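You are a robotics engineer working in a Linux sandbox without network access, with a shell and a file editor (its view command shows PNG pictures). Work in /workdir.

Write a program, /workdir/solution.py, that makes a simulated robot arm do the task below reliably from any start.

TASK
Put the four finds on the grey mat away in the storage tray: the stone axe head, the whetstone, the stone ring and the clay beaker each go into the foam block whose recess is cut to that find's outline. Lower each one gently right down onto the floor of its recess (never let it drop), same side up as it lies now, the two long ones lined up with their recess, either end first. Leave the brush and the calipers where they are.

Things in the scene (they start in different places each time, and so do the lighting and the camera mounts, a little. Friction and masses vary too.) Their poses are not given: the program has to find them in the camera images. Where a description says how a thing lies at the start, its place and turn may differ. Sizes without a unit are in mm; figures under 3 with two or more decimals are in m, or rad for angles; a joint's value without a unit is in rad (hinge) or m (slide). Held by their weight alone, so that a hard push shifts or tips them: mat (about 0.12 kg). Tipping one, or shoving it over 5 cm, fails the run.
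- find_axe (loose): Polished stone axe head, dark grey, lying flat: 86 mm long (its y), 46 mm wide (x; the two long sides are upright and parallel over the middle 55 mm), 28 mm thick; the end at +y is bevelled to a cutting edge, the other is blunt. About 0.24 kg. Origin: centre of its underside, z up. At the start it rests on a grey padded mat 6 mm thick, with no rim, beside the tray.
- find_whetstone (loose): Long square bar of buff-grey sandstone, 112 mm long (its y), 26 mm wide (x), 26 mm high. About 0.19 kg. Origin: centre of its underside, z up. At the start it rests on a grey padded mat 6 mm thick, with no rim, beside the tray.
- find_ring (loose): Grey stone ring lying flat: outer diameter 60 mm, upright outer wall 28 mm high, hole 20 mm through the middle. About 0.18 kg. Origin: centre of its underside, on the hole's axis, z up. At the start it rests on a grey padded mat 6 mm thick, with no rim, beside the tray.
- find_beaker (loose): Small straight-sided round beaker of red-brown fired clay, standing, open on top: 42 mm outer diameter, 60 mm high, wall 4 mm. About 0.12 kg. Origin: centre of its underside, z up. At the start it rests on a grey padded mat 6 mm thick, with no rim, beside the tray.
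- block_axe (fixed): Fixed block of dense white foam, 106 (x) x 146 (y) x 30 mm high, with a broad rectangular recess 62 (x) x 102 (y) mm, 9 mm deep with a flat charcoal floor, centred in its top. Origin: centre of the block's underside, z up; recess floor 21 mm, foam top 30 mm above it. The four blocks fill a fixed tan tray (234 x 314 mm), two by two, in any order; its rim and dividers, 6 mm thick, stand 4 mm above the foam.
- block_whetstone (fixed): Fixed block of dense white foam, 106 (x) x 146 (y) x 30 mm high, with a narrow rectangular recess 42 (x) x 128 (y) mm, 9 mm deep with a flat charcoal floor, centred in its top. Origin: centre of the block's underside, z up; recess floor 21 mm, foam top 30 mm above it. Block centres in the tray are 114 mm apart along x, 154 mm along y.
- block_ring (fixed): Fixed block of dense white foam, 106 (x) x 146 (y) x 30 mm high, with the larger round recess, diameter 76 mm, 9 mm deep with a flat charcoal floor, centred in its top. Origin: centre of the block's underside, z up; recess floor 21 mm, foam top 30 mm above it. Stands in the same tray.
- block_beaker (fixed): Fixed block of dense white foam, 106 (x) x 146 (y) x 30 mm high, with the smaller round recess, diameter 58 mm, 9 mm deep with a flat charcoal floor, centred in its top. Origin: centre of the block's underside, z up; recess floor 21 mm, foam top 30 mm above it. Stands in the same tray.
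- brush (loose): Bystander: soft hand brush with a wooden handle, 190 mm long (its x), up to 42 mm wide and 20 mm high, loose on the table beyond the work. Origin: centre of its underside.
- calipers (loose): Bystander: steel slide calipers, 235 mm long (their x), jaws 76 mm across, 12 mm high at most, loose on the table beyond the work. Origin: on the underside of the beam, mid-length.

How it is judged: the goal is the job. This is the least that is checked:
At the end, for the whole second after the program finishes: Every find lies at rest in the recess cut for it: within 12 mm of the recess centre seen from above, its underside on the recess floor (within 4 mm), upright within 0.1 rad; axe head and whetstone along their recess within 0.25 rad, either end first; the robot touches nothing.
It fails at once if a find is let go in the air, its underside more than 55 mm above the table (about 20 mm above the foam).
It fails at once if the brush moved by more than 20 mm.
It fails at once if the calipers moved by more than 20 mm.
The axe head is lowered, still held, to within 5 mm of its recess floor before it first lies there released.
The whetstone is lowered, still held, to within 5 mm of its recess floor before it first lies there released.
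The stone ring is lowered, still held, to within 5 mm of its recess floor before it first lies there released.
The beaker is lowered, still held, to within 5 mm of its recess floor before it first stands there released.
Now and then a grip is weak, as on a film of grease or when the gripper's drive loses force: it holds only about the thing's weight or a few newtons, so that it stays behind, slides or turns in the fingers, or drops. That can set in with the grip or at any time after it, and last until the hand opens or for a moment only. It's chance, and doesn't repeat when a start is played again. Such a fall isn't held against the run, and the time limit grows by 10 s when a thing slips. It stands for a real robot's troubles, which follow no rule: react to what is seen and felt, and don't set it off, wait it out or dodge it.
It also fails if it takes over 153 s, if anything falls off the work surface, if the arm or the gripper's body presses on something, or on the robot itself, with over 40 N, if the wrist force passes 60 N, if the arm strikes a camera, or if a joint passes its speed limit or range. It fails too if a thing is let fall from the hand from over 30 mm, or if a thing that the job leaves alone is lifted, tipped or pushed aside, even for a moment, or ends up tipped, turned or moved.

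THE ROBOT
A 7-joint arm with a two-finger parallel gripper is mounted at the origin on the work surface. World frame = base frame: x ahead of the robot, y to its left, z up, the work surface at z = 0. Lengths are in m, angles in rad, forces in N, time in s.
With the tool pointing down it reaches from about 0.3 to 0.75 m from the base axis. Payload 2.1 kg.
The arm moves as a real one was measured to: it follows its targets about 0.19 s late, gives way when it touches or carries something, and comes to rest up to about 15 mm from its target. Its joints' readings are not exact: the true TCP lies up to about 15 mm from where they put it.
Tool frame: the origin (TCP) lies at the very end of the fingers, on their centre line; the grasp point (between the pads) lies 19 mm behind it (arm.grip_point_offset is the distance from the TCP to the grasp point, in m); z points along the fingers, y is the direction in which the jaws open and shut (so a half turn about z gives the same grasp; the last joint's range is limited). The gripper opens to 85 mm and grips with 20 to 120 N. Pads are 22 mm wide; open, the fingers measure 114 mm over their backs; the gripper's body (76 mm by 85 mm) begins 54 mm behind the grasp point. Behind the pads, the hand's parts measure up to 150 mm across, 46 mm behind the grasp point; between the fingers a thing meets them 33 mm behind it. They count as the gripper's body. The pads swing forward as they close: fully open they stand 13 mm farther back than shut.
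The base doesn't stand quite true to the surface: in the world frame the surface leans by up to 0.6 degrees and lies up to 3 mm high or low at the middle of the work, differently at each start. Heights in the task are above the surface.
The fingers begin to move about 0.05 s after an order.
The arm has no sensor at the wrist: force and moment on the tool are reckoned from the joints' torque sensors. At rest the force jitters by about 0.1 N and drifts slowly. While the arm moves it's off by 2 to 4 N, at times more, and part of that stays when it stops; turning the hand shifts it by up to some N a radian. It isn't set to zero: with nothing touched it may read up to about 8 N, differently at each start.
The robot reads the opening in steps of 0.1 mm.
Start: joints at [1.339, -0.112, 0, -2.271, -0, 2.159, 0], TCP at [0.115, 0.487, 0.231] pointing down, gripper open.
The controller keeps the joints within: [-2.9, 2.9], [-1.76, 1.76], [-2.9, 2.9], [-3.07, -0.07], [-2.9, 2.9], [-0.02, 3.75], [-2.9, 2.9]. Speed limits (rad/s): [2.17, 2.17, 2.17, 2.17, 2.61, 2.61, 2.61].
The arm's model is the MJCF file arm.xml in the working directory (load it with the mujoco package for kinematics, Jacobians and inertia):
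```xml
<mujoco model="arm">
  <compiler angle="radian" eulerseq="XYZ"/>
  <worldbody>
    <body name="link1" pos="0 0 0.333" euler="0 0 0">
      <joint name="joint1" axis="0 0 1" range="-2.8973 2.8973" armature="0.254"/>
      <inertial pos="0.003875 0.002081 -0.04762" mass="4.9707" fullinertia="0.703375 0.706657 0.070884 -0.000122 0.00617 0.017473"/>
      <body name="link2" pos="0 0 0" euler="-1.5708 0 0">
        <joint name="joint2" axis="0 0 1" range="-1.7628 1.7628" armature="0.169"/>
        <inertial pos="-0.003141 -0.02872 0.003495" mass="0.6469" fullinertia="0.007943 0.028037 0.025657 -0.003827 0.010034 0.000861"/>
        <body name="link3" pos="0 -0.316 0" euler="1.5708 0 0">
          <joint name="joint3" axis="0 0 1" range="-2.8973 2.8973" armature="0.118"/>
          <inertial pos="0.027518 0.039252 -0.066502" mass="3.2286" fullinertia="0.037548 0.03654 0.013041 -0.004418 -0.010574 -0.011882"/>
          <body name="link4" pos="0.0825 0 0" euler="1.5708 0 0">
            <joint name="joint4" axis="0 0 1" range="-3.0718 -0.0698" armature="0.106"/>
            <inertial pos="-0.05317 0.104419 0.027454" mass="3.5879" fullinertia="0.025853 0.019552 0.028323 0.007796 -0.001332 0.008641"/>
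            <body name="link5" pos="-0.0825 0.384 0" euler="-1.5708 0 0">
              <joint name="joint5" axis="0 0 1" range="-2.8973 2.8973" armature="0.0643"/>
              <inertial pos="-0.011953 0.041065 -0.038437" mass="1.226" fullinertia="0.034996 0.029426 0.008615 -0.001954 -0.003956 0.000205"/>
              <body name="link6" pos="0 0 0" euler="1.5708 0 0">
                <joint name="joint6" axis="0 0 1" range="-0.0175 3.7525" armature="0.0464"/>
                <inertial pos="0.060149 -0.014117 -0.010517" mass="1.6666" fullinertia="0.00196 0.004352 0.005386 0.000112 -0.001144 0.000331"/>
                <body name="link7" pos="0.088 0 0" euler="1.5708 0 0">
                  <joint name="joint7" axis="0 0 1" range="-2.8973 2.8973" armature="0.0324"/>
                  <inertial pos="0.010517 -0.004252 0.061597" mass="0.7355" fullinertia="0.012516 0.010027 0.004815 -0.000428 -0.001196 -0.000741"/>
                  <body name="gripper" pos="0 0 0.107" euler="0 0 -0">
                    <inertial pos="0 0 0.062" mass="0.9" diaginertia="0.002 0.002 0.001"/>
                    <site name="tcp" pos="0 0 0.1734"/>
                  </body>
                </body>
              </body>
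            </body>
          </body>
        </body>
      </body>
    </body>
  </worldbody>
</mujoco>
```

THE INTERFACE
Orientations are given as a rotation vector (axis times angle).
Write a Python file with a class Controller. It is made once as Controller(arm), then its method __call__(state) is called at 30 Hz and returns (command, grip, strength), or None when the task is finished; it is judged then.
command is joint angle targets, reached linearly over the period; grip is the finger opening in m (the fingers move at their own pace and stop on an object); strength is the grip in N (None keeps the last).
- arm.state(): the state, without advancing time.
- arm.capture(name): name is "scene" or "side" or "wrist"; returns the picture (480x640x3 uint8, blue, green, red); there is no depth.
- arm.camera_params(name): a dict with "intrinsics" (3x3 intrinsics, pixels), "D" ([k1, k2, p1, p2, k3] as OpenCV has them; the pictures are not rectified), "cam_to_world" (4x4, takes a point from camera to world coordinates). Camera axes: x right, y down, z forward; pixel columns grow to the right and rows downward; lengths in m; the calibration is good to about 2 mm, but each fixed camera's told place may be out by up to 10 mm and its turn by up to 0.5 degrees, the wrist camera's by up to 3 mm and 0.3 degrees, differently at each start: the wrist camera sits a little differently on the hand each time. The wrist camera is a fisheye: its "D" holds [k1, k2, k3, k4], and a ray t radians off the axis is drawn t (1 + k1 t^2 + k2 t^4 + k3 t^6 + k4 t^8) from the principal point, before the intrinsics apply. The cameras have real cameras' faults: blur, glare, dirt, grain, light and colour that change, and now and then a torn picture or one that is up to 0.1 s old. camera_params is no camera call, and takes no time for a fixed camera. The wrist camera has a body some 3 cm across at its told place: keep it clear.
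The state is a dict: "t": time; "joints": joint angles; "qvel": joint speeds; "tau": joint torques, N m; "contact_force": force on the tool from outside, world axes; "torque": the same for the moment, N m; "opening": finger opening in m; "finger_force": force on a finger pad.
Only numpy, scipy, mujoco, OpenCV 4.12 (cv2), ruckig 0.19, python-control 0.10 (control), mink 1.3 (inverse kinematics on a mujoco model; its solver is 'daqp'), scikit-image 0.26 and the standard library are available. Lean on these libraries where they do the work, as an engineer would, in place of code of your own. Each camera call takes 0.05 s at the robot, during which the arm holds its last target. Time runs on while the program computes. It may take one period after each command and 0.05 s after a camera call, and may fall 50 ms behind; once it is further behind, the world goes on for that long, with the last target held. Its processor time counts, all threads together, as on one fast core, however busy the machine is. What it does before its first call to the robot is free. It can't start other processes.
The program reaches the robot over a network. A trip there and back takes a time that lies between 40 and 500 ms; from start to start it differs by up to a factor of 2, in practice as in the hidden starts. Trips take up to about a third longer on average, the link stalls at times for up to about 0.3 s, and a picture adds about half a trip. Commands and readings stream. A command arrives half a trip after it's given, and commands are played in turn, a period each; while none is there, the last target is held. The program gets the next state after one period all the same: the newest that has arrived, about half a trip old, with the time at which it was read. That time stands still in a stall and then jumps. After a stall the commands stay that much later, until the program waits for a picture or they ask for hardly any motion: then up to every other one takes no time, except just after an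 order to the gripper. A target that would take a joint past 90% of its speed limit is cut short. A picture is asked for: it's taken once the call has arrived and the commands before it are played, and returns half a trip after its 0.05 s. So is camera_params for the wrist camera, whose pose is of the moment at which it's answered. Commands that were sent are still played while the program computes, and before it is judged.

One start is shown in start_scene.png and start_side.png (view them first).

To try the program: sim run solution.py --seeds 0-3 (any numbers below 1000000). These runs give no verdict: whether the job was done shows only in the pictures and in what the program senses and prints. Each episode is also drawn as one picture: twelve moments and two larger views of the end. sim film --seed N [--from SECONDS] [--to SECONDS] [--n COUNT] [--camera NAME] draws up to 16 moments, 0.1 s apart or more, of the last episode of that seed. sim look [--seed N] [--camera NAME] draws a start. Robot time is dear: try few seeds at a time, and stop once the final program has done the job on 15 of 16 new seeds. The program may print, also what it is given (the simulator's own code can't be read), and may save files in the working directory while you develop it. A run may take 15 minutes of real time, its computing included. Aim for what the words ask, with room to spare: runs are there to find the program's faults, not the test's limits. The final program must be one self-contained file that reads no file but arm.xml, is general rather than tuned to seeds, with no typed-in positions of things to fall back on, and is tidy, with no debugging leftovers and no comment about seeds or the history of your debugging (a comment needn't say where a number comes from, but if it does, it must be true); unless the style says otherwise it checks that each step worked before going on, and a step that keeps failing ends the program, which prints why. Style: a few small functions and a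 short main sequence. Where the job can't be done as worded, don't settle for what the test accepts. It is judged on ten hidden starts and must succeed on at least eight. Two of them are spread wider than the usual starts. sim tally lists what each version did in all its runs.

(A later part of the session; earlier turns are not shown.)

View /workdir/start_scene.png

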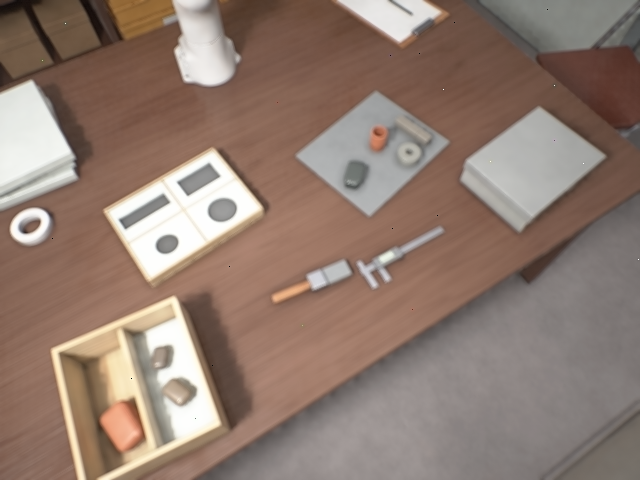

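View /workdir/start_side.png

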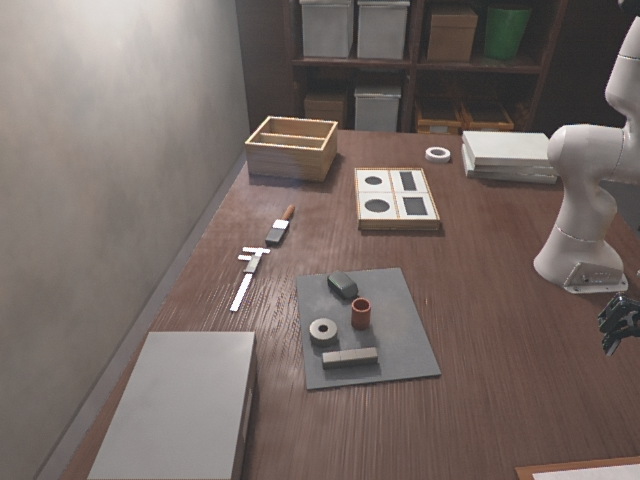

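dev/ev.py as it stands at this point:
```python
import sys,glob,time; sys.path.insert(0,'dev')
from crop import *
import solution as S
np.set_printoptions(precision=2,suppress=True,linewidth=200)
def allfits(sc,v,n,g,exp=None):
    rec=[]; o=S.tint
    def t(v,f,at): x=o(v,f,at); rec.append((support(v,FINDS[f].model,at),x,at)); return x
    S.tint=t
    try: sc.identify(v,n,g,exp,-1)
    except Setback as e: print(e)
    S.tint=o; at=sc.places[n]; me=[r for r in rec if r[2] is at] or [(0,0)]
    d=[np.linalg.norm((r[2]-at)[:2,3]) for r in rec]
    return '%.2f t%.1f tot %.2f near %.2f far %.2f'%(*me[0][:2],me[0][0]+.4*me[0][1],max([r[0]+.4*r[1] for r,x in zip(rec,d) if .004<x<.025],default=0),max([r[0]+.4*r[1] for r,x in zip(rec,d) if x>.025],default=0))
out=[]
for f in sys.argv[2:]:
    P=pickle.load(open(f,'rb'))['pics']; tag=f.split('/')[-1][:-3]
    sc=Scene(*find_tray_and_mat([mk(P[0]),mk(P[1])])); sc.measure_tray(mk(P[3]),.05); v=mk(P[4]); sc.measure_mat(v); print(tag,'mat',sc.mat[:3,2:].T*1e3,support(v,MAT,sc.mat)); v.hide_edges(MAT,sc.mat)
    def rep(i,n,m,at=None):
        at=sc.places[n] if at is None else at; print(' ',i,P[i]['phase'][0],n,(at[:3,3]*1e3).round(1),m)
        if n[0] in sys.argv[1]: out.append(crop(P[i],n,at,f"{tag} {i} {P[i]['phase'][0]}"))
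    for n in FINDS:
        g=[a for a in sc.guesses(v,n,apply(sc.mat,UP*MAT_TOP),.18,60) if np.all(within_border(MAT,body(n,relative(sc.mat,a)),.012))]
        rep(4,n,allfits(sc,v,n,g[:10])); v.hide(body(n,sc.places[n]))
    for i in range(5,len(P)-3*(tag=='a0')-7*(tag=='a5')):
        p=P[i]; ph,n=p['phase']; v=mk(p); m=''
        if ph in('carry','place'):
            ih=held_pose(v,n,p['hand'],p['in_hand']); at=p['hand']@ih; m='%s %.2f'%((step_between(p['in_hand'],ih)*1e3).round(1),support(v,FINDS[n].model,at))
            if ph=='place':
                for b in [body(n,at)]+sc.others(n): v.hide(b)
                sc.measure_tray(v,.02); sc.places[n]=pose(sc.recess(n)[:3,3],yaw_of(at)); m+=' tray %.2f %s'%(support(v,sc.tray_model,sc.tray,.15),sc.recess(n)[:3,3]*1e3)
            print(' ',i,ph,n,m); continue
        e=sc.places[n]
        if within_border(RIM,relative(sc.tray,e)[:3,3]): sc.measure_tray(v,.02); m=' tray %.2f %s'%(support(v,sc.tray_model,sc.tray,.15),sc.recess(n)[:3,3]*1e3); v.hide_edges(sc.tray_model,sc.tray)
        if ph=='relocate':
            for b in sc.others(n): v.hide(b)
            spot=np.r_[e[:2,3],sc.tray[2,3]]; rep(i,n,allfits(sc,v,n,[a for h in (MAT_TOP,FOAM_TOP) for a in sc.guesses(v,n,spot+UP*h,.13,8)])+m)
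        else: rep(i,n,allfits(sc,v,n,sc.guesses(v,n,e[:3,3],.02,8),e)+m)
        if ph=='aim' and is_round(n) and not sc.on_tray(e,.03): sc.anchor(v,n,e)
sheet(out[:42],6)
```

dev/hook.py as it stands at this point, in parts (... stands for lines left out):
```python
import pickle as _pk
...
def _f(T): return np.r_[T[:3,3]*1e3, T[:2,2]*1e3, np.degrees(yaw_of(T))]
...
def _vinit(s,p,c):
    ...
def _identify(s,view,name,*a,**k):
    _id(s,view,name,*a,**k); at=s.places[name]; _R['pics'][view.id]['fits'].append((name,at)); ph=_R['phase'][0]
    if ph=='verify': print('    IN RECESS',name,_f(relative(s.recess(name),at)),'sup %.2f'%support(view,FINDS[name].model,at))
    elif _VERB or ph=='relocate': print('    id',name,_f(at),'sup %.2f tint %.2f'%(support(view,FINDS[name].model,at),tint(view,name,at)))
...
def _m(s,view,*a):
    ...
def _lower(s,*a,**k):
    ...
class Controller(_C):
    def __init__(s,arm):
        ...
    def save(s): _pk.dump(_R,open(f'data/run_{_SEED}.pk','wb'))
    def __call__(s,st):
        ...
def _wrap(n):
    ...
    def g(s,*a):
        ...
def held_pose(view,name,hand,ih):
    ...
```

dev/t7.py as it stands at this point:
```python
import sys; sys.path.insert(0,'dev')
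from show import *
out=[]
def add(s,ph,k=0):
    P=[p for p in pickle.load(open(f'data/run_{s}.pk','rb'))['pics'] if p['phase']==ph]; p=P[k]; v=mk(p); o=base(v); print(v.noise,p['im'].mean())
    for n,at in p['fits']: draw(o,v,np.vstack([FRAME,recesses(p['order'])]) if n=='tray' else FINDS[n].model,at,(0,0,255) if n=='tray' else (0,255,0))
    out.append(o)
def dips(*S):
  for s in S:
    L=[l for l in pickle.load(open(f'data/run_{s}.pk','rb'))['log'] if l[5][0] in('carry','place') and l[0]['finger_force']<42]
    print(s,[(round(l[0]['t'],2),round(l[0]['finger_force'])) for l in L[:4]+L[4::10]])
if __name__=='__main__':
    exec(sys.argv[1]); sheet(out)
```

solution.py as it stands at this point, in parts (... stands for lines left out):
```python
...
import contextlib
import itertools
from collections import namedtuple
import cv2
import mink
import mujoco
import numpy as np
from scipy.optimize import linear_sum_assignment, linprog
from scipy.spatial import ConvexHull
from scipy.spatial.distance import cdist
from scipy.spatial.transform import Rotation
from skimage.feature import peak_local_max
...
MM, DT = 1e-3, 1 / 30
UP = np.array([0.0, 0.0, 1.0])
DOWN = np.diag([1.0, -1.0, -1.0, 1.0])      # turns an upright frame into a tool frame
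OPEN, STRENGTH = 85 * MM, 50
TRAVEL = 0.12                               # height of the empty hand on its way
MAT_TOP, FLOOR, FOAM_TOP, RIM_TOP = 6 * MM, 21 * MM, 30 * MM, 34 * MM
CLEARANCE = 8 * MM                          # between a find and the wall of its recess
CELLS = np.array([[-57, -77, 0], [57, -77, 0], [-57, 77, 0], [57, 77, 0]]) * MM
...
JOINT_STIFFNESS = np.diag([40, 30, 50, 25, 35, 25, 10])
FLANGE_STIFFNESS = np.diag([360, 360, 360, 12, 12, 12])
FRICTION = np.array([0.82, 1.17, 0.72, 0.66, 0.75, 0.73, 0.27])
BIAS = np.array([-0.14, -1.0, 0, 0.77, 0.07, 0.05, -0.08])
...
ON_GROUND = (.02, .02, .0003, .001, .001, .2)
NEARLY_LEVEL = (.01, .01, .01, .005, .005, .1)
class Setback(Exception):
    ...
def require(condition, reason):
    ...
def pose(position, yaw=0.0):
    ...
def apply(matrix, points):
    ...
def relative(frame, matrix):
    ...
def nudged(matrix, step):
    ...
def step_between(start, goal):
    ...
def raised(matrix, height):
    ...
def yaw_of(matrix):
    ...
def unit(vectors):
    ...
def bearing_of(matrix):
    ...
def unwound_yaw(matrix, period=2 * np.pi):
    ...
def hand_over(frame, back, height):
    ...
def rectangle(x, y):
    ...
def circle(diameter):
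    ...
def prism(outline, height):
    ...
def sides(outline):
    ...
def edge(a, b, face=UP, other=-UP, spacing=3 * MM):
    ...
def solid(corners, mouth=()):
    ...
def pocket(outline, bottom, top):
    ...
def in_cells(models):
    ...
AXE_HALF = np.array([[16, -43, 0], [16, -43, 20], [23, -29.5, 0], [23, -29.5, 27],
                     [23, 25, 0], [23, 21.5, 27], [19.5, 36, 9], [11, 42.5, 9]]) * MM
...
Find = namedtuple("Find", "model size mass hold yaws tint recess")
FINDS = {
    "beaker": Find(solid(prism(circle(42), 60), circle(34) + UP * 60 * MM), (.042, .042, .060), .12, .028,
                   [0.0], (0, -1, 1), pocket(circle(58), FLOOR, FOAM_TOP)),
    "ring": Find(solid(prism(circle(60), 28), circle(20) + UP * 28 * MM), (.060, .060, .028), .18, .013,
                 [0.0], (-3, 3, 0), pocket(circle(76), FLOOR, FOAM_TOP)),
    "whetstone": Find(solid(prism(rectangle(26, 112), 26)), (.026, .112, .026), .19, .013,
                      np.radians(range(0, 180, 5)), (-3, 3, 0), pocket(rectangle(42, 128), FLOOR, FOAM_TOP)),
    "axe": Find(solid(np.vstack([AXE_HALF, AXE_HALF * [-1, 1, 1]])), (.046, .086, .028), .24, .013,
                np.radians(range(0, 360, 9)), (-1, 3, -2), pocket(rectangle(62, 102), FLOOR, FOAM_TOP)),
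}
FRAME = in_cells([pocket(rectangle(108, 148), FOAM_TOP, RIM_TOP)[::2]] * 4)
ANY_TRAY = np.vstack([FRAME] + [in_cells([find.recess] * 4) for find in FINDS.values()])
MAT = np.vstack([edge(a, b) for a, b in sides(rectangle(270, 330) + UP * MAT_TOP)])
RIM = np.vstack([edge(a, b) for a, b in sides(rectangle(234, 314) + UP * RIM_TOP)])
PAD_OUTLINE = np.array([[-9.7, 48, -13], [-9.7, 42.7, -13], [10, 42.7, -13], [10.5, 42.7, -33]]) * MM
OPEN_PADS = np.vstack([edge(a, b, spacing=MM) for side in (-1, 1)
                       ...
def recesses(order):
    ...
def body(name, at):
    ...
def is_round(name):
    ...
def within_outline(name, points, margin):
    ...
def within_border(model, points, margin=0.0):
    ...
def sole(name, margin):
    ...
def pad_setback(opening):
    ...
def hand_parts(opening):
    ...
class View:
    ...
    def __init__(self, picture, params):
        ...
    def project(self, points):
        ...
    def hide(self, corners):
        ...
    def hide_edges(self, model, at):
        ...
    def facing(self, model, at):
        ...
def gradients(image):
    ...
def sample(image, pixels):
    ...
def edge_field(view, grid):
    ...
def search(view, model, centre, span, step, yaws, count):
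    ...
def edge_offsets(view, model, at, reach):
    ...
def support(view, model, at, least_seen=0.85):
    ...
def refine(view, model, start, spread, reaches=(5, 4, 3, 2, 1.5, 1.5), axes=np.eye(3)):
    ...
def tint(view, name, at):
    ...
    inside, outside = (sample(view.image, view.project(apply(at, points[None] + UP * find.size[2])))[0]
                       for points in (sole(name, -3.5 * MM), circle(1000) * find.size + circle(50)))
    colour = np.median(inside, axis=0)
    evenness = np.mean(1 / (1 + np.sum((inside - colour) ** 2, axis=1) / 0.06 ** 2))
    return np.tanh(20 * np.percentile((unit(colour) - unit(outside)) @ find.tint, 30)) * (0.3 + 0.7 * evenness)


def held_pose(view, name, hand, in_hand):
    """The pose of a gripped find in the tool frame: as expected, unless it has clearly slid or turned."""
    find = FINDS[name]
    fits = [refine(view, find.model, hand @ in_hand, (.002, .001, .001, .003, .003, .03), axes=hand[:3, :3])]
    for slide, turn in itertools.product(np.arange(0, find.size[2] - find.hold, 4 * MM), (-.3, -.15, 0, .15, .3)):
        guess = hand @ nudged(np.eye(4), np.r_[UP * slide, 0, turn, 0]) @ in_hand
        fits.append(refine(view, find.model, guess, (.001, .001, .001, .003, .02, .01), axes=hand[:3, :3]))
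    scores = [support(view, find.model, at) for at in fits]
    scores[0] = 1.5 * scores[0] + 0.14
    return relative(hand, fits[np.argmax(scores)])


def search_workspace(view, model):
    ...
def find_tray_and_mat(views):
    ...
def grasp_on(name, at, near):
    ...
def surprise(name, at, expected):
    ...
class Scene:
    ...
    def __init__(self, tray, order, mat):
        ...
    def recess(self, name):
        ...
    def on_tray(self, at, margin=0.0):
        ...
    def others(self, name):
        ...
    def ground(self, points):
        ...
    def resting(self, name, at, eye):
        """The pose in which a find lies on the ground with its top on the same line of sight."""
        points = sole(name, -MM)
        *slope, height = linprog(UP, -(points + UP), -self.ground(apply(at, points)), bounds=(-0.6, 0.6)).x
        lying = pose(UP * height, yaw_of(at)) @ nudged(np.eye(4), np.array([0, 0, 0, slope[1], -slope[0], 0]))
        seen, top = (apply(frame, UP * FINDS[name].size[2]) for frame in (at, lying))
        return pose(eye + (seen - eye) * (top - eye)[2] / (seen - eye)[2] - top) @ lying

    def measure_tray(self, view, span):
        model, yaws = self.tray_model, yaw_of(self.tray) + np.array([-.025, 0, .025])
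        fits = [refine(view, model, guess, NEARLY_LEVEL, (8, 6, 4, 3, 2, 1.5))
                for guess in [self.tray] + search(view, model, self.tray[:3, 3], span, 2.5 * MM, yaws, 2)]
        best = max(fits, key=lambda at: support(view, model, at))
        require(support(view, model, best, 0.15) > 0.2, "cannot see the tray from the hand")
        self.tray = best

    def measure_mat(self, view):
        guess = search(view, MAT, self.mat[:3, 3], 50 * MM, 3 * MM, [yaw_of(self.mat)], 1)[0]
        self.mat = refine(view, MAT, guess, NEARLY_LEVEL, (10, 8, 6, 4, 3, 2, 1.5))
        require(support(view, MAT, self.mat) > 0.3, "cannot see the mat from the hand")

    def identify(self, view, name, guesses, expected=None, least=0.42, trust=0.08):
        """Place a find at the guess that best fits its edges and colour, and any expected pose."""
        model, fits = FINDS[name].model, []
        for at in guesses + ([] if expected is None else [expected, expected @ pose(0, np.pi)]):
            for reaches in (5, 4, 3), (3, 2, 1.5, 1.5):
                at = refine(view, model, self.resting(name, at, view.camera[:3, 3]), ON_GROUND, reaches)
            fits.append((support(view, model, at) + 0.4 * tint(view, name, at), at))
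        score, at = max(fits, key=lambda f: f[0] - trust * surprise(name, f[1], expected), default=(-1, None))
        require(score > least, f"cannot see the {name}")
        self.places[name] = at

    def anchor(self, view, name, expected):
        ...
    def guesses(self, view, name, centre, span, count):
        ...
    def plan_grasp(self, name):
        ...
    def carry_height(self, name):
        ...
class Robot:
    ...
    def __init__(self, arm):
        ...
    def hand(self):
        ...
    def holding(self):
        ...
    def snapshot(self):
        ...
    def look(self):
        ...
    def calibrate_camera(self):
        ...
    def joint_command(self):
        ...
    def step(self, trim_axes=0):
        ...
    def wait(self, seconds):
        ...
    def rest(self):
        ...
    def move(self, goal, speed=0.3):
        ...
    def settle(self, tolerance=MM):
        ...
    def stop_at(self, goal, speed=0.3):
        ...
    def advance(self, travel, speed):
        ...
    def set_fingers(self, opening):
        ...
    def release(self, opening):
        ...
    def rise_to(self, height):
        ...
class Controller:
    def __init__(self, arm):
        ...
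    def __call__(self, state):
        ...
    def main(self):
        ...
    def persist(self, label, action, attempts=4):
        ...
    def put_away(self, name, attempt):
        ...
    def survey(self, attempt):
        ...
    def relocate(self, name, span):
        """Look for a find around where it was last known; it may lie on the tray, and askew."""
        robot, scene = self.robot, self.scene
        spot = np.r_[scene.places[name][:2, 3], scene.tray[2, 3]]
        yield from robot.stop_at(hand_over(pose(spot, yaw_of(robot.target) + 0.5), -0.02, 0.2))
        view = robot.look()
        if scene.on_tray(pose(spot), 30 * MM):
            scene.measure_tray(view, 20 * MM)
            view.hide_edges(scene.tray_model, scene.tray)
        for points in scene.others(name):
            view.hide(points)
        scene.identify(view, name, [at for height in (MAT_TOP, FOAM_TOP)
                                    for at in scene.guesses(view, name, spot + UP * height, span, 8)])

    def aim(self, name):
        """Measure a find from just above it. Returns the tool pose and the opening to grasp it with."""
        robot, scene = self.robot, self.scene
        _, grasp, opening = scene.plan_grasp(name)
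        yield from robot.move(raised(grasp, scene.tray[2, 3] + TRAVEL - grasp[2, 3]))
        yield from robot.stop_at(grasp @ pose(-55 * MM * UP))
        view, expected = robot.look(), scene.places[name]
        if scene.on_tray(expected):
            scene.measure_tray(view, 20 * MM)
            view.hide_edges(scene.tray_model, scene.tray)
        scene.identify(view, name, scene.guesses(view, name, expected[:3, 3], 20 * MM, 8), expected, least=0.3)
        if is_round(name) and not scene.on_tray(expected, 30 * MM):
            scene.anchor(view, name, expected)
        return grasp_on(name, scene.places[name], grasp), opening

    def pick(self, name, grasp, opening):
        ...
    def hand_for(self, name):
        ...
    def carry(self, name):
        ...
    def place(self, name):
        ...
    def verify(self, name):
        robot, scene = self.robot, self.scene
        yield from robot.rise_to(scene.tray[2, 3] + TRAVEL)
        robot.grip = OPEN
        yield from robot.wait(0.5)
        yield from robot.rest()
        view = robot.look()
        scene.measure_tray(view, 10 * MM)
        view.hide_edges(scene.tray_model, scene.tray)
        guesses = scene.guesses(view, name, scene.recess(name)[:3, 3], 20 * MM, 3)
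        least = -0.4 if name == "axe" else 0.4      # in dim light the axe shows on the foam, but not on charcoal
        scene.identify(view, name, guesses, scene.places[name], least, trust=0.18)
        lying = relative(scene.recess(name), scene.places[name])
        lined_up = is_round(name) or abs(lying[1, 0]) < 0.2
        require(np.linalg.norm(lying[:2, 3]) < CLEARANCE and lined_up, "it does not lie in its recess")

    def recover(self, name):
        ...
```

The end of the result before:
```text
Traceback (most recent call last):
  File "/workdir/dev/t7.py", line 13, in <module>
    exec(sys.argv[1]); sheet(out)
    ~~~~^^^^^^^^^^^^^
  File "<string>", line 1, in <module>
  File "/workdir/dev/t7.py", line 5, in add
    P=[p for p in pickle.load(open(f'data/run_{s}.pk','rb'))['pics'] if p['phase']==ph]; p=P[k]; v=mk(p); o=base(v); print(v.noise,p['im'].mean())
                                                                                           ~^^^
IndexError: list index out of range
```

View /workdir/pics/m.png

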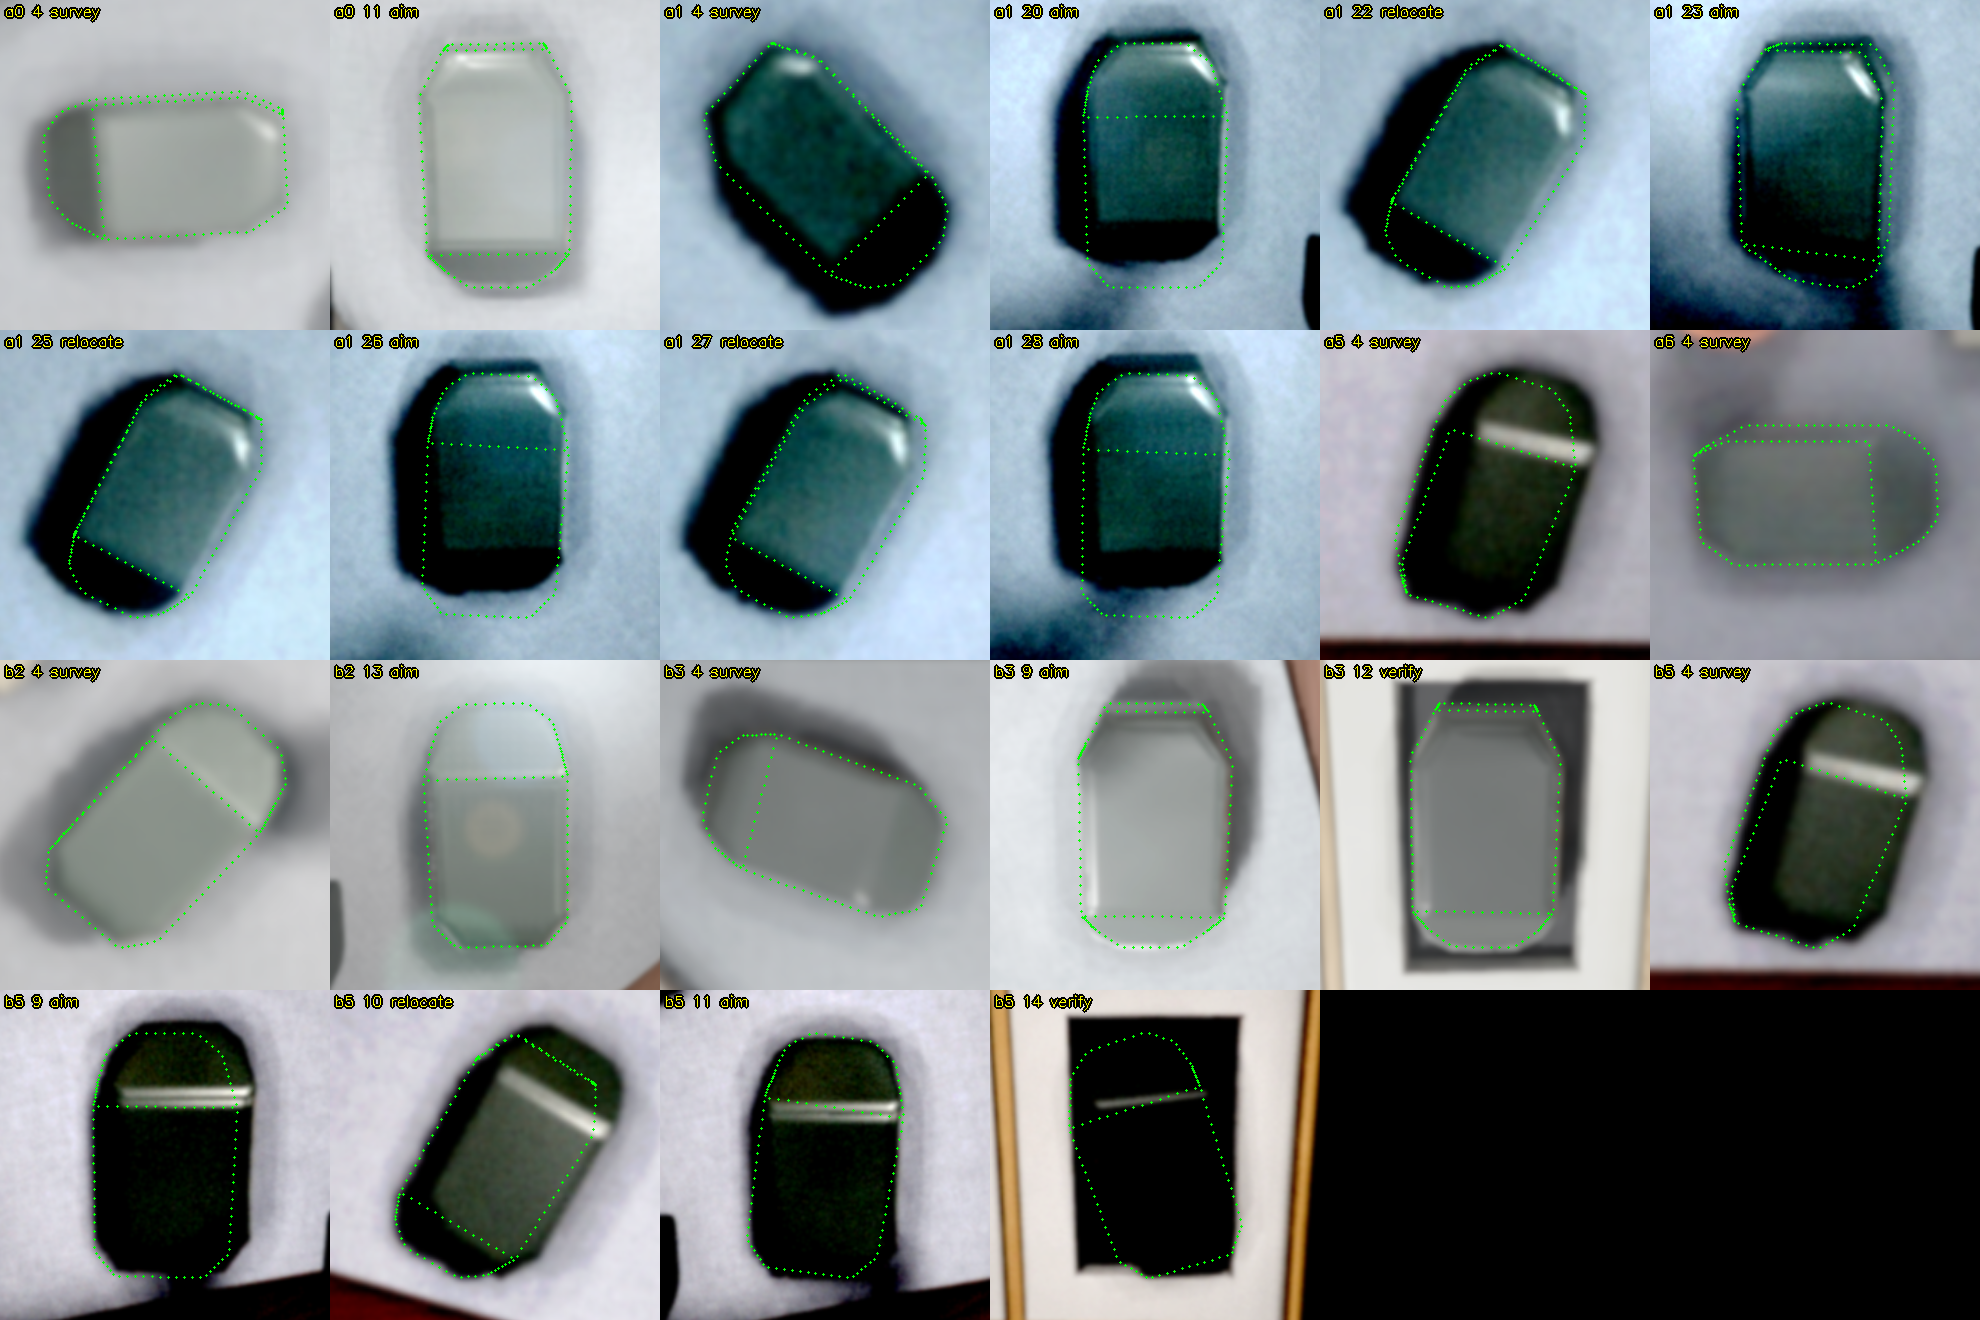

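```bash
cd /workdir; python dev/t7.py "S=('survey',0);W=('verify','whetstone');add(11,S,4);add(7,S,4);add(7,('survey',1),4);add(4,W);add(8,W);add(1,('verify','ring'));add(8,('place','whetstone'));add(8,('relocate','whetstone'));add(11,S,3);dips(1,2,4,7,8)"
```

View /workdir/pics/m.png

```text
0.006 133.69041449652778
0.006 35.767749565972224
0.006 45.69390190972222
0.006 131.096015625
0.006 75.88958116319445
0.012825159 2.153687065972222
0.006 47.22219835069444
0.006 68.5637087673611
0.006 64.56550455729166
1 [(17.9, 38), (17.93, 12), (17.97, 7), (42.19, 0), (42.22, 0), (42.55, 0), (62.45, 0), (99.13, 0), (99.46, 0), (120.08, 0)]
2 [(24.52, 0), (24.55, 0), (24.59, 0), (24.62, 0), (24.65, 0), (24.99, 0), (49.23, 0), (73.48, 0), (73.82, 0), (93.25, 0)]
4 [(24.17, 1), (24.21, 0), (24.24, 0), (24.27, 0), (24.31, 0), (24.64, 0), (58.73, 0), (80.4, 0), (80.73, 0), (101.88, 0), (122.86, 0), (123.2, 0)]
7 [(35.58, 0), (35.62, 0), (35.64, 0), (35.67, 0), (35.71, 0), (36.04, 0), (67.35, 0), (86.95, 0), (87.17, 0), (109.53, 0)]
8 [(27.02, 1), (27.06, 0), (27.09, 0), (27.12, 0), (27.16, 0), (46.43, 0), (46.77, 0), (67.1, 0), (90.56, 15), (90.9, 0), (109.91, 0)]
```

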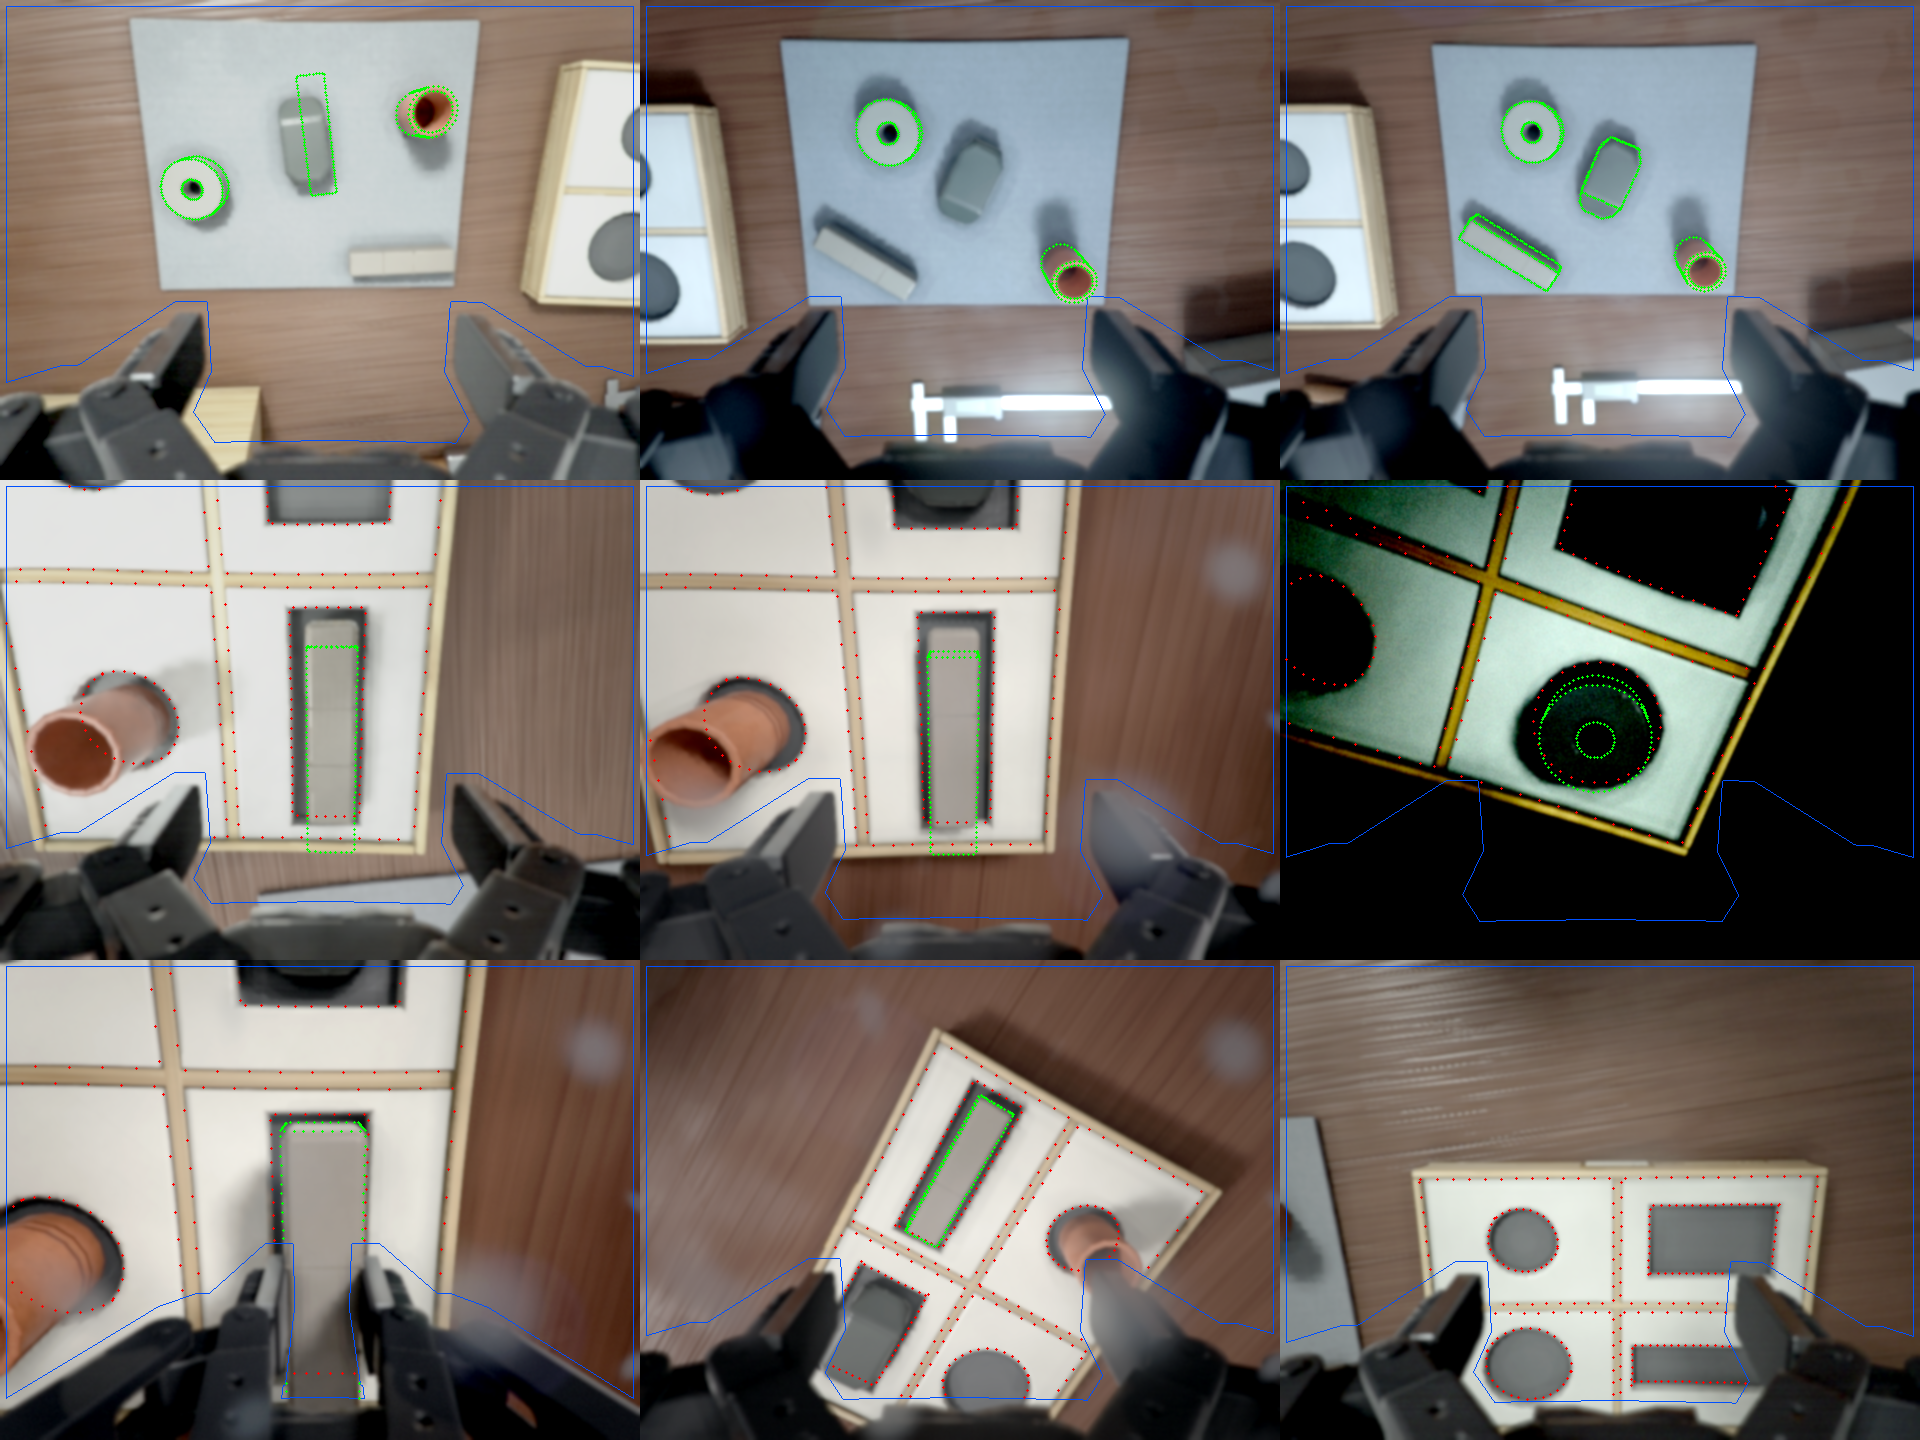

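```bash
cd /workdir; python - <<'E'
s=open('solution.py').read()
def rep(a,b):
    global s
    assert a in s,a; s=s.replace(a,b)
def cut(a,b,new):
    global s
    i=s.index(a); j=s.index(b,i) if b else len(s); s=s[:i]+new+s[j:]
cut('def tint','def held_pose','''def tint(view, name, at, grey):
    """How evenly and how clearly a find's top shows its own colour against a neutral one, up to 1."""
    top = apply(at, sole(name, -3.5 * MM) + UP * FINDS[name].size[2])
    colours = sample(view.image, view.project(top[None]))[0]
    colour = np.median(colours, axis=0)
    evenness = np.mean(1 / (1 + np.sum((colours - colour) ** 2, axis=1) / 0.06 ** 2))
    return np.tanh(20 * (unit(colour) - unit(grey)) @ FINDS[name].tint) * (0.3 + 0.7 * evenness)


''')
rep("    def measure_tray(",'''    def grey(self, view):
        """The colour that the mat, or the tray's foam, has in a view."""
        grid = np.mgrid[-100:101:10, -140:141:10, :1].reshape(3, -1).T * MM
        pixels = view.project(np.array([apply(self.mat, grid), apply(self.tray, grid + UP * FOAM_TOP)]))
        colours = sample(view.image, pixels)[sample(view.clear, pixels) > 0]
        return np.percentile(colours, 60, axis=0) if len(colours) > 10 else np.ones(3)

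    def measure_tray(''')
rep("model, fits = FINDS[name].model, []","model, grey, fits = FINDS[name].model, self.grey(view), []")
rep("tint(view, name, at), at","tint(view, name, at, grey), at")
rep("    def measure_mat(",'''    def discount_tray(self, view):
        """Measure the tray, and hide its edges so that they are not taken for a find's."""
        self.measure_tray(view, 20 * MM)
        view.hide_edges(np.vstack([self.tray_model, RIM]), self.tray)

    def measure_mat(''')
rep("""            scene.measure_tray(view, 20 * MM)
            view.hide_edges(scene.tray_model, scene.tray)
""","            scene.discount_tray(view)\n")
rep("""        scene.measure_tray(view, 10 * MM)
        view.hide_edges(scene.tray_model, scene.tray)
""","        scene.discount_tray(view)\n")
open('solution.py','w').write(s)
s=open('dev/ev.py').read()
rep("def t(v,f,at): x=o(v,f,at)","def t(v,f,at,g): x=o(v,f,at,g)"); rep("v.hide_edges(sc.tray_model,","v.hide_edges(np.vstack([sc.tray_model,RIM]),")
rep("v=mk(p); m=''\n","m=''\n        if ph=='survey': continue\n        v=mk(p)\n")
open('dev/ev.py','w').write(s)
s=open('dev/hook.py').read(); rep("tint(view,name,at)","tint(view,name,at,s.grey(view))"); open('dev/hook.py','w').write(s)
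s=open('dev/t7.py').read(); rep("l[5][0] in('carry','place') and l[0]['finger_force']<42","l[5][0] in('carry','place') and l[4]<l[0]['opening']-.005 and l[0]['finger_force']<42");rep("L[:4]+L[4::10]","L[:12]+L[12::10]"); open('dev/t7.py','w').write(s)
E
python dev/t7.py "dips(1,2,4,7,8);add(11,('survey',0),4)"
ls data/old/*.pk | OMP_NUM_THREADS=1 xargs -P4 -I{} sh -c 'python dev/ev.py a {} > {}.txt'; grep -E "survey (whet|axe)|verify|relocate|aim (axe|whet)" data/old/*.txt | sed 's/data.old.//;s/.pk.txt://;s/tray.*//' | sort -k3,4 -s
```

```text
1 [(17.9, 38), (17.93, 12), (17.97, 7), (74.72, 21), (74.75, 18)]
2 []
4 [(34.88, 20), (34.9, 18), (34.93, 16)]
7 []
8 []
0.006 133.69041449652778
a0  11 aim axe [ 509.  -301.1   11.8] 0.43 t0.4 tot 0.60 near 0.50 far 0.17
a1  20 aim axe [498.7 149.9  14.1] 0.33 t0.5 tot 0.54 near 0.54 far 0.00
a1  23 aim axe [498.7 154.6  14.1] 0.42 t0.4 tot 0.60 near 0.55 far 0.32
a1  26 aim axe [503.  153.2  14.1] 0.30 t0.5 tot 0.49 near 0.46 far 0.23
a1  28 aim axe [504.7 155.5  14.1] 0.31 t0.5 tot 0.51 near 0.49 far 0.00
b2  13 aim axe [ 519.2 -347.3   10.4] 0.39 t0.5 tot 0.60 near 0.39 far 0.00
b3  9 aim axe [505.6 153.7   8. ] 0.49 t0.3 tot 0.61 near 0.48 far 0.22
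b5  9 aim axe [576.  277.3  12.4] 0.36 t0.8 tot 0.68 near 0.65 far 0.40
b5  11 aim axe [569.9 275.3  12.3] 0.37 t0.8 tot 0.68 near 0.56 far 0.40
c1  16 aim axe [490.3 146.9  11.2] 0.32 t0.5 tot 0.54 near 0.49 far 0.00
c1  19 aim axe [502.1 148.   11.3] 0.31 t0.5 tot 0.51 near 0.49 far 0.28
c2  13 aim axe [ 519.2 -347.4   10.5] 0.38 t0.5 tot 0.59 near 0.39 far 0.00
c4  25 aim axe [609.5 -36.8  13. ] 0.48 t0.5 tot 0.69 near 0.56 far 0.39
c7  24 aim axe [524.6 148.2  10.8] 0.48 t0.4 tot 0.64 near 0.55 far 0.00
c8  9 aim axe [ 482.8 -322.5   10.9] 0.53 t0.5 tot 0.72 near 0.62 far 0.39
a1  16 aim whetstone [621.5 130.1  15.7] 0.43 t0.7 tot 0.69 near 0.54 far 0.24
a6  18 aim whetstone [ 489.9 -218.8   13. ] 0.51 t0.6 tot 0.76 near 0.61 far 0.09
a6  23 aim whetstone [513.5 300.9  39.4] 0.46 t0.4 tot 0.60 near 0.55 far 0.00 
a6  28 aim whetstone [513.8 306.3  39.6] 0.52 t0.4 tot 0.67 near 0.45 far 0.21 
a6  31 aim whetstone [515.9 303.6  39.3] 0.52 t0.6 tot 0.76 near 0.60 far 0.28 
b2  9 aim whetstone [ 426.1 -319.5    9. ] 0.43 t0.7 tot 0.71 near 0.61 far 0.29
b3  13 aim whetstone [591.9 108.1   9.3] 0.39 t0.7 tot 0.67 near 0.65 far 0.18
b5  19 aim whetstone [434.4 272.2  11.1] 0.65 t0.5 tot 0.84 near 0.68 far 0.15
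c1  12 aim whetstone [621.7 131.   12.9] 0.53 t0.6 tot 0.76 near 0.62 far 0.47
c2  9 aim whetstone [ 426.1 -319.4    9.2] 0.36 t0.6 tot 0.58 near 0.49 far 0.25
c4  9 aim whetstone [ 602.3 -195.7   14.3] 0.54 t0.7 tot 0.81 near 0.59 far 0.16
c4  12 aim whetstone [ 602.1 -196.2   14.4] 0.52 t0.7 tot 0.82 near 0.61 far 0.55
c4  17 aim whetstone [579.3 197.1  33.9] 0.57 t0.6 tot 0.83 near 0.76 far 0.19 
c7  14 aim whetstone [597.9  32.6  14.6] 0.50 t0.7 tot 0.80 near 0.63 far 0.66
c7  16 aim whetstone [599.8  31.3  14.6] 0.52 t0.8 tot 0.83 near 0.73 far 0.67
c8  13 aim whetstone [ 624.4 -268.6   11.5] 0.50 t0.8 tot 0.82 near 0.69 far 0.08
c8  18 aim whetstone [418.  224.1  35.4] 0.56 t0.3 tot 0.68 near 0.67 far 0.26 
a1  22 relocate axe [501.8 149.3  14.1] 0.42 t0.5 tot 0.61 near 0.54 far 0.09
a1  25 relocate axe [502.6 153.2  14.1] 0.42 t0.5 tot 0.62 near 0.53 far 0.09
a1  27 relocate axe [502.1 154.2  14.1] 0.44 t0.5 tot 0.63 near 0.58 far 0.40
b5  10 relocate axe [580.6 263.3  12.4] 0.43 t0.5 tot 0.63 near 0.62 far 0.33
c1  18 relocate axe [501.8 148.4  11.3] 0.38 t0.5 tot 0.56 near 0.55 far 0.06
a1  7 relocate beaker [521.7  22.   13. ] 0.72 t0.6 tot 0.97 near 0.00 far 0.57
a6  7 relocate beaker [ 538.2 -295.2   14.2] 0.65 t0.5 tot 0.85 near 0.00 far 0.14
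c1  7 relocate beaker [521.2  22.4  12.8] 0.73 t0.6 tot 0.96 near 0.00 far 0.60
a6  13 relocate ring [590.8 -82.   12.9] 0.65 t0.7 tot 0.95 near 0.35 far 0.46
a6  22 relocate whetstone [519.  302.7  40.5] 0.53 t0.6 tot 0.77 near 0.62 far 0.65 
a6  27 relocate whetstone [520.1 303.4  40.6] 0.55 t0.5 tot 0.77 near 0.60 far 0.62 
a6  30 relocate whetstone [520.5 304.   40.7] 0.56 t0.5 tot 0.75 near 0.62 far 0.62 
c4  11 relocate whetstone [ 603.5 -200.8   14.4] 0.63 t0.7 tot 0.92 near 0.73 far 0.66
c4  16 relocate whetstone [580.8 195.5  36.6] 0.59 t0.7 tot 0.87 near 0.75 far 0.66 
c7  15 relocate whetstone [603.2  28.2  14.7] 0.61 t0.8 tot 0.94 near 0.81 far 0.71
c8  17 relocate whetstone [421.9 221.4  33.1] 0.74 t0.1 tot 0.77 near 0.57 far 0.55 
a0  4 survey axe [ 513.1 -307.1   15.1] 0.49 t0.5 tot 0.68 near 0.50 far 0.27
a1  4 survey axe [502.6 143.8  13.1] 0.45 t0.6 tot 0.69 near 0.59 far 0.21
a5  4 survey axe [581.9 273.7  14.4] 0.45 t0.6 tot 0.67 near 0.64 far 0.40
a6  4 survey axe [ 618.3 -259.4   17.2] 0.39 t0.7 tot 0.68 near 0.35 far 0.34
b2  4 survey axe [ 525.1 -353.7   11.8] 0.53 t0.7 tot 0.80 near 0.73 far 0.41
b3  4 survey axe [514.1 145.7  10.1] 0.42 t0.5 tot 0.61 near 0.38 far 0.23
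b5  4 survey axe [581.8 274.1  14.7] 0.46 t0.5 tot 0.68 near 0.61 far 0.37
c1  4 survey axe [502.5 143.9  13.5] 0.55 t0.7 tot 0.81 near 0.65 far 0.26
c11  4 survey axe [ 404.8 -313.4    9.2] 0.50 t0.5 tot 0.68 near 0.59 far 0.38
c2  4 survey axe [ 525.1 -353.4   12. ] 0.51 t0.7 tot 0.78 near 0.73 far 0.43
c4  4 survey axe [612.3 -45.5  15.7] 0.52 t0.5 tot 0.72 near 0.37 far 0.25
c7  4 survey axe [531.3 145.7  15.5] 0.43 t0.6 tot 0.68 near 0.56 far 0.36
c8  4 survey axe [ 486.1 -329.1   14.2] 0.60 t0.5 tot 0.79 near 0.49 far 0.42
a0  4 survey whetstone [ 445.2 -370.8   14.9] 0.53 t0.9 tot 0.88 near 0.66 far 0.51
a1  4 survey whetstone [627.  128.2  14.8] 0.65 t0.8 tot 0.96 near 0.78 far 0.44
a5  4 survey whetstone [440.2 268.3  12.4] 0.62 t0.7 tot 0.90 near 0.80 far 0.73
a6  4 survey whetstone [ 494.6 -225.7   15.7] 0.52 t0.9 tot 0.88 near 0.75 far 0.63
b2  4 survey whetstone [ 431.4 -327.    10.5] 0.59 t0.9 tot 0.96 near 0.00 far 0.57
b3  4 survey whetstone [598.9 105.2  11.4] 0.51 t0.8 tot 0.82 near 0.75 far 0.60
b5  4 survey whetstone [440.8 268.2  12.7] 0.61 t0.7 tot 0.90 near 0.80 far 0.76
c1  4 survey whetstone [626.4 127.   15.2] 0.60 t0.8 tot 0.93 near 0.77 far 0.44
c11  4 survey whetstone [ 539.9 -222.1    9.6] 0.57 t0.8 tot 0.90 near 0.70 far 0.67
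c2  4 survey whetstone [ 432.2 -326.    10.7] 0.52 t0.9 tot 0.88 near 0.69 far 0.50
c4  4 survey whetstone [ 607.4 -202.1   16.6] 0.42 t0.8 tot 0.74 near 0.30 far 0.50
c7  4 survey whetstone [604.7  29.8  16.5] 0.51 t0.8 tot 0.83 near 0.00 far 0.33
c8  4 survey whetstone [ 626.  -276.1   14.8] 0.61 t0.9 tot 0.98 near 0.77 far 0.54
b3  12 verify axe [ 461.7 -267.2   25.9] 0.36 t0.4 tot 0.51 near 0.50 far 0.26 
b5  14 verify axe [617.4 -90.7  42.6] 0.20 t0.5 tot 0.41 near 0.39 far 0.29 
c1  22 verify axe [ 428.2 -252.    38. ] 0.41 t0.5 tot 0.62 near 0.58 far 0.26 
c2  16 verify axe [465.9 269.2  33.9] 0.44 t0.6 tot 0.66 near 0.53 far 0.00 
c4  28 verify axe [598.7 348.1  37.8] 0.50 t0.5 tot 0.69 near 0.68 far 0.30 
c7  27 verify axe [ 582.9 -352.8   34.3] 0.51 t0.7 tot 0.79 near 0.80 far 0.40 
c8  12 verify axe [432.4  61.8  35.6] 0.42 t0.4 tot 0.58 near 0.41 far 0.29 
a0  7 verify beaker [608.4 231.3  35.8] 0.69 t0.4 tot 0.86 near 0.38 far 0.27 
a1  11 verify beaker [ 559.7 -394.6   34.6] 0.59 t0.5 tot 0.79 near 0.30 far 0.00 
a5  8 verify beaker [503.2 -87.5  31.1] 0.68 t0.5 tot 0.88 near 0.42 far -0.00 
a6  11 verify beaker [620.9 141.   35.6] 0.62 t0.5 tot 0.80 near 0.24 far 0.20 
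b2  8 verify beaker [558.4  96.5  32.7] 0.65 t0.5 tot 0.83 near 0.30 far 0.21 
b3  8 verify beaker [ 456.7 -111.4   30.2] 0.58 t0.5 tot 0.80 near 0.25 far 0.02 
b5  8 verify beaker [504.7 -87.6  31.1] 0.67 t0.5 tot 0.86 near 0.37 far 0.13 
c1  11 verify beaker [ 559.7 -392.6   32.4] 0.40 t0.7 tot 0.68 near 0.32 far 0.31 
c2  8 verify beaker [558.4  96.7  32.6] 0.66 t0.5 tot 0.85 near 0.29 far 0.21 
c4  8 verify beaker [465.  211.9  35.5] 0.72 t0.5 tot 0.90 near 0.33 far 0.03 
c7  13 verify beaker [ 482.1 -187.6   33.8] 0.63 t0.6 tot 0.87 near 0.29 far 0.01 
c8  8 verify beaker [534.3 230.   31.5] 0.70 t0.5 tot 0.91 near 0.27 far 0.15 
a0  10 verify ring [498.3 252.1  36. ] 0.63 t0.4 tot 0.81 near 0.20 far 0.26 
a1  15 verify ring [ 541.4 -238.4   36.8] 0.55 t-0.3 tot 0.42 near 0.01 far 0.10 
a5  12 verify ring [ 494.  -245.8   29.4] 0.62 t0.7 tot 0.91 near 0.00 far 0.37 
a6  17 verify ring [629.4 299.1  36.6] 0.57 t0.4 tot 0.74 near 0.22 far 0.27 
b3  20 verify ring [ 571.9 -109.7   31.2] 0.75 t0.2 tot 0.83 near 0.13 far 0.19 
b5  18 verify ring [ 493.1 -246.1   29.2] 0.62 t0.7 tot 0.90 near 0.00 far 0.36 
c1  26 verify ring [ 543.1 -237.2   35.8] 0.21 t0.5 tot 0.40 near 0.38 far 0.40 
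c2  20 verify ring [443.9 113.2  33.6] 0.61 t0.3 tot 0.72 near 0.00 far 0.18 
c4  24 verify ring [484.2 368.1  35.6] 0.62 t0.6 tot 0.88 near 0.28 far 0.28 
c7  23 verify ring [ 597.5 -198.    34. ] 0.64 t0.4 tot 0.80 near 0.00 far 0.23 
c8  25 verify ring [546.4  71.4  32.6] 0.62 t-0.2 tot 0.55 near 0.10 far 0.10 
a1  19 verify whetstone [ 446.5 -408.8   34.3] 0.54 t0.4 tot 0.70 near 0.57 far 0.49 
a6  21 verify whetstone [515.6 304.   40.5] 0.56 t0.5 tot 0.76 near 0.63 far 0.32 
a6  26 verify whetstone [516.5 304.3  42. ] 0.56 t0.5 tot 0.75 near 0.66 far 0.40 
b2  12 verify whetstone [579.8 252.7  32.9] 0.62 t0.1 tot 0.67 near 0.49 far 0.29 
b3  16 verify whetstone [ 574.8 -264.7   26.9] 0.69 t0.5 tot 0.87 near 0.58 far 0.26 
b5  22 verify whetstone [ 606.6 -251.4   31.1] 0.61 t0.8 tot 0.93 near 0.65 far 0.33 
c1  15 verify whetstone [ 447.4 -408.7   33.7] 0.50 t0.6 tot 0.73 near 0.59 far 0.37 
c2  12 verify whetstone [579.8 252.8  32.9] 0.61 t0.2 tot 0.70 near 0.53 far 0.25 
c4  15 verify whetstone [580.3 196.3  35.1] 0.67 t0.7 tot 0.96 near 0.85 far 0.26 
c4  20 verify whetstone [578.6 195.3  35.5] 0.59 t0.8 tot 0.90 near 0.40 far 0.26 
c7  19 verify whetstone [ 468.3 -345.7   33.4] 0.75 t0.5 tot 0.96 near 0.67 far 0.29 
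c8  16 verify whetstone [419.1 221.6  36.3] 0.60 t0.2 tot 0.66 near 0.65 far 0.36 
c8  21 verify whetstone [419.1 218.6  36.3] 0.59 t0.1 tot 0.64 near 0.52 far 0.45
```

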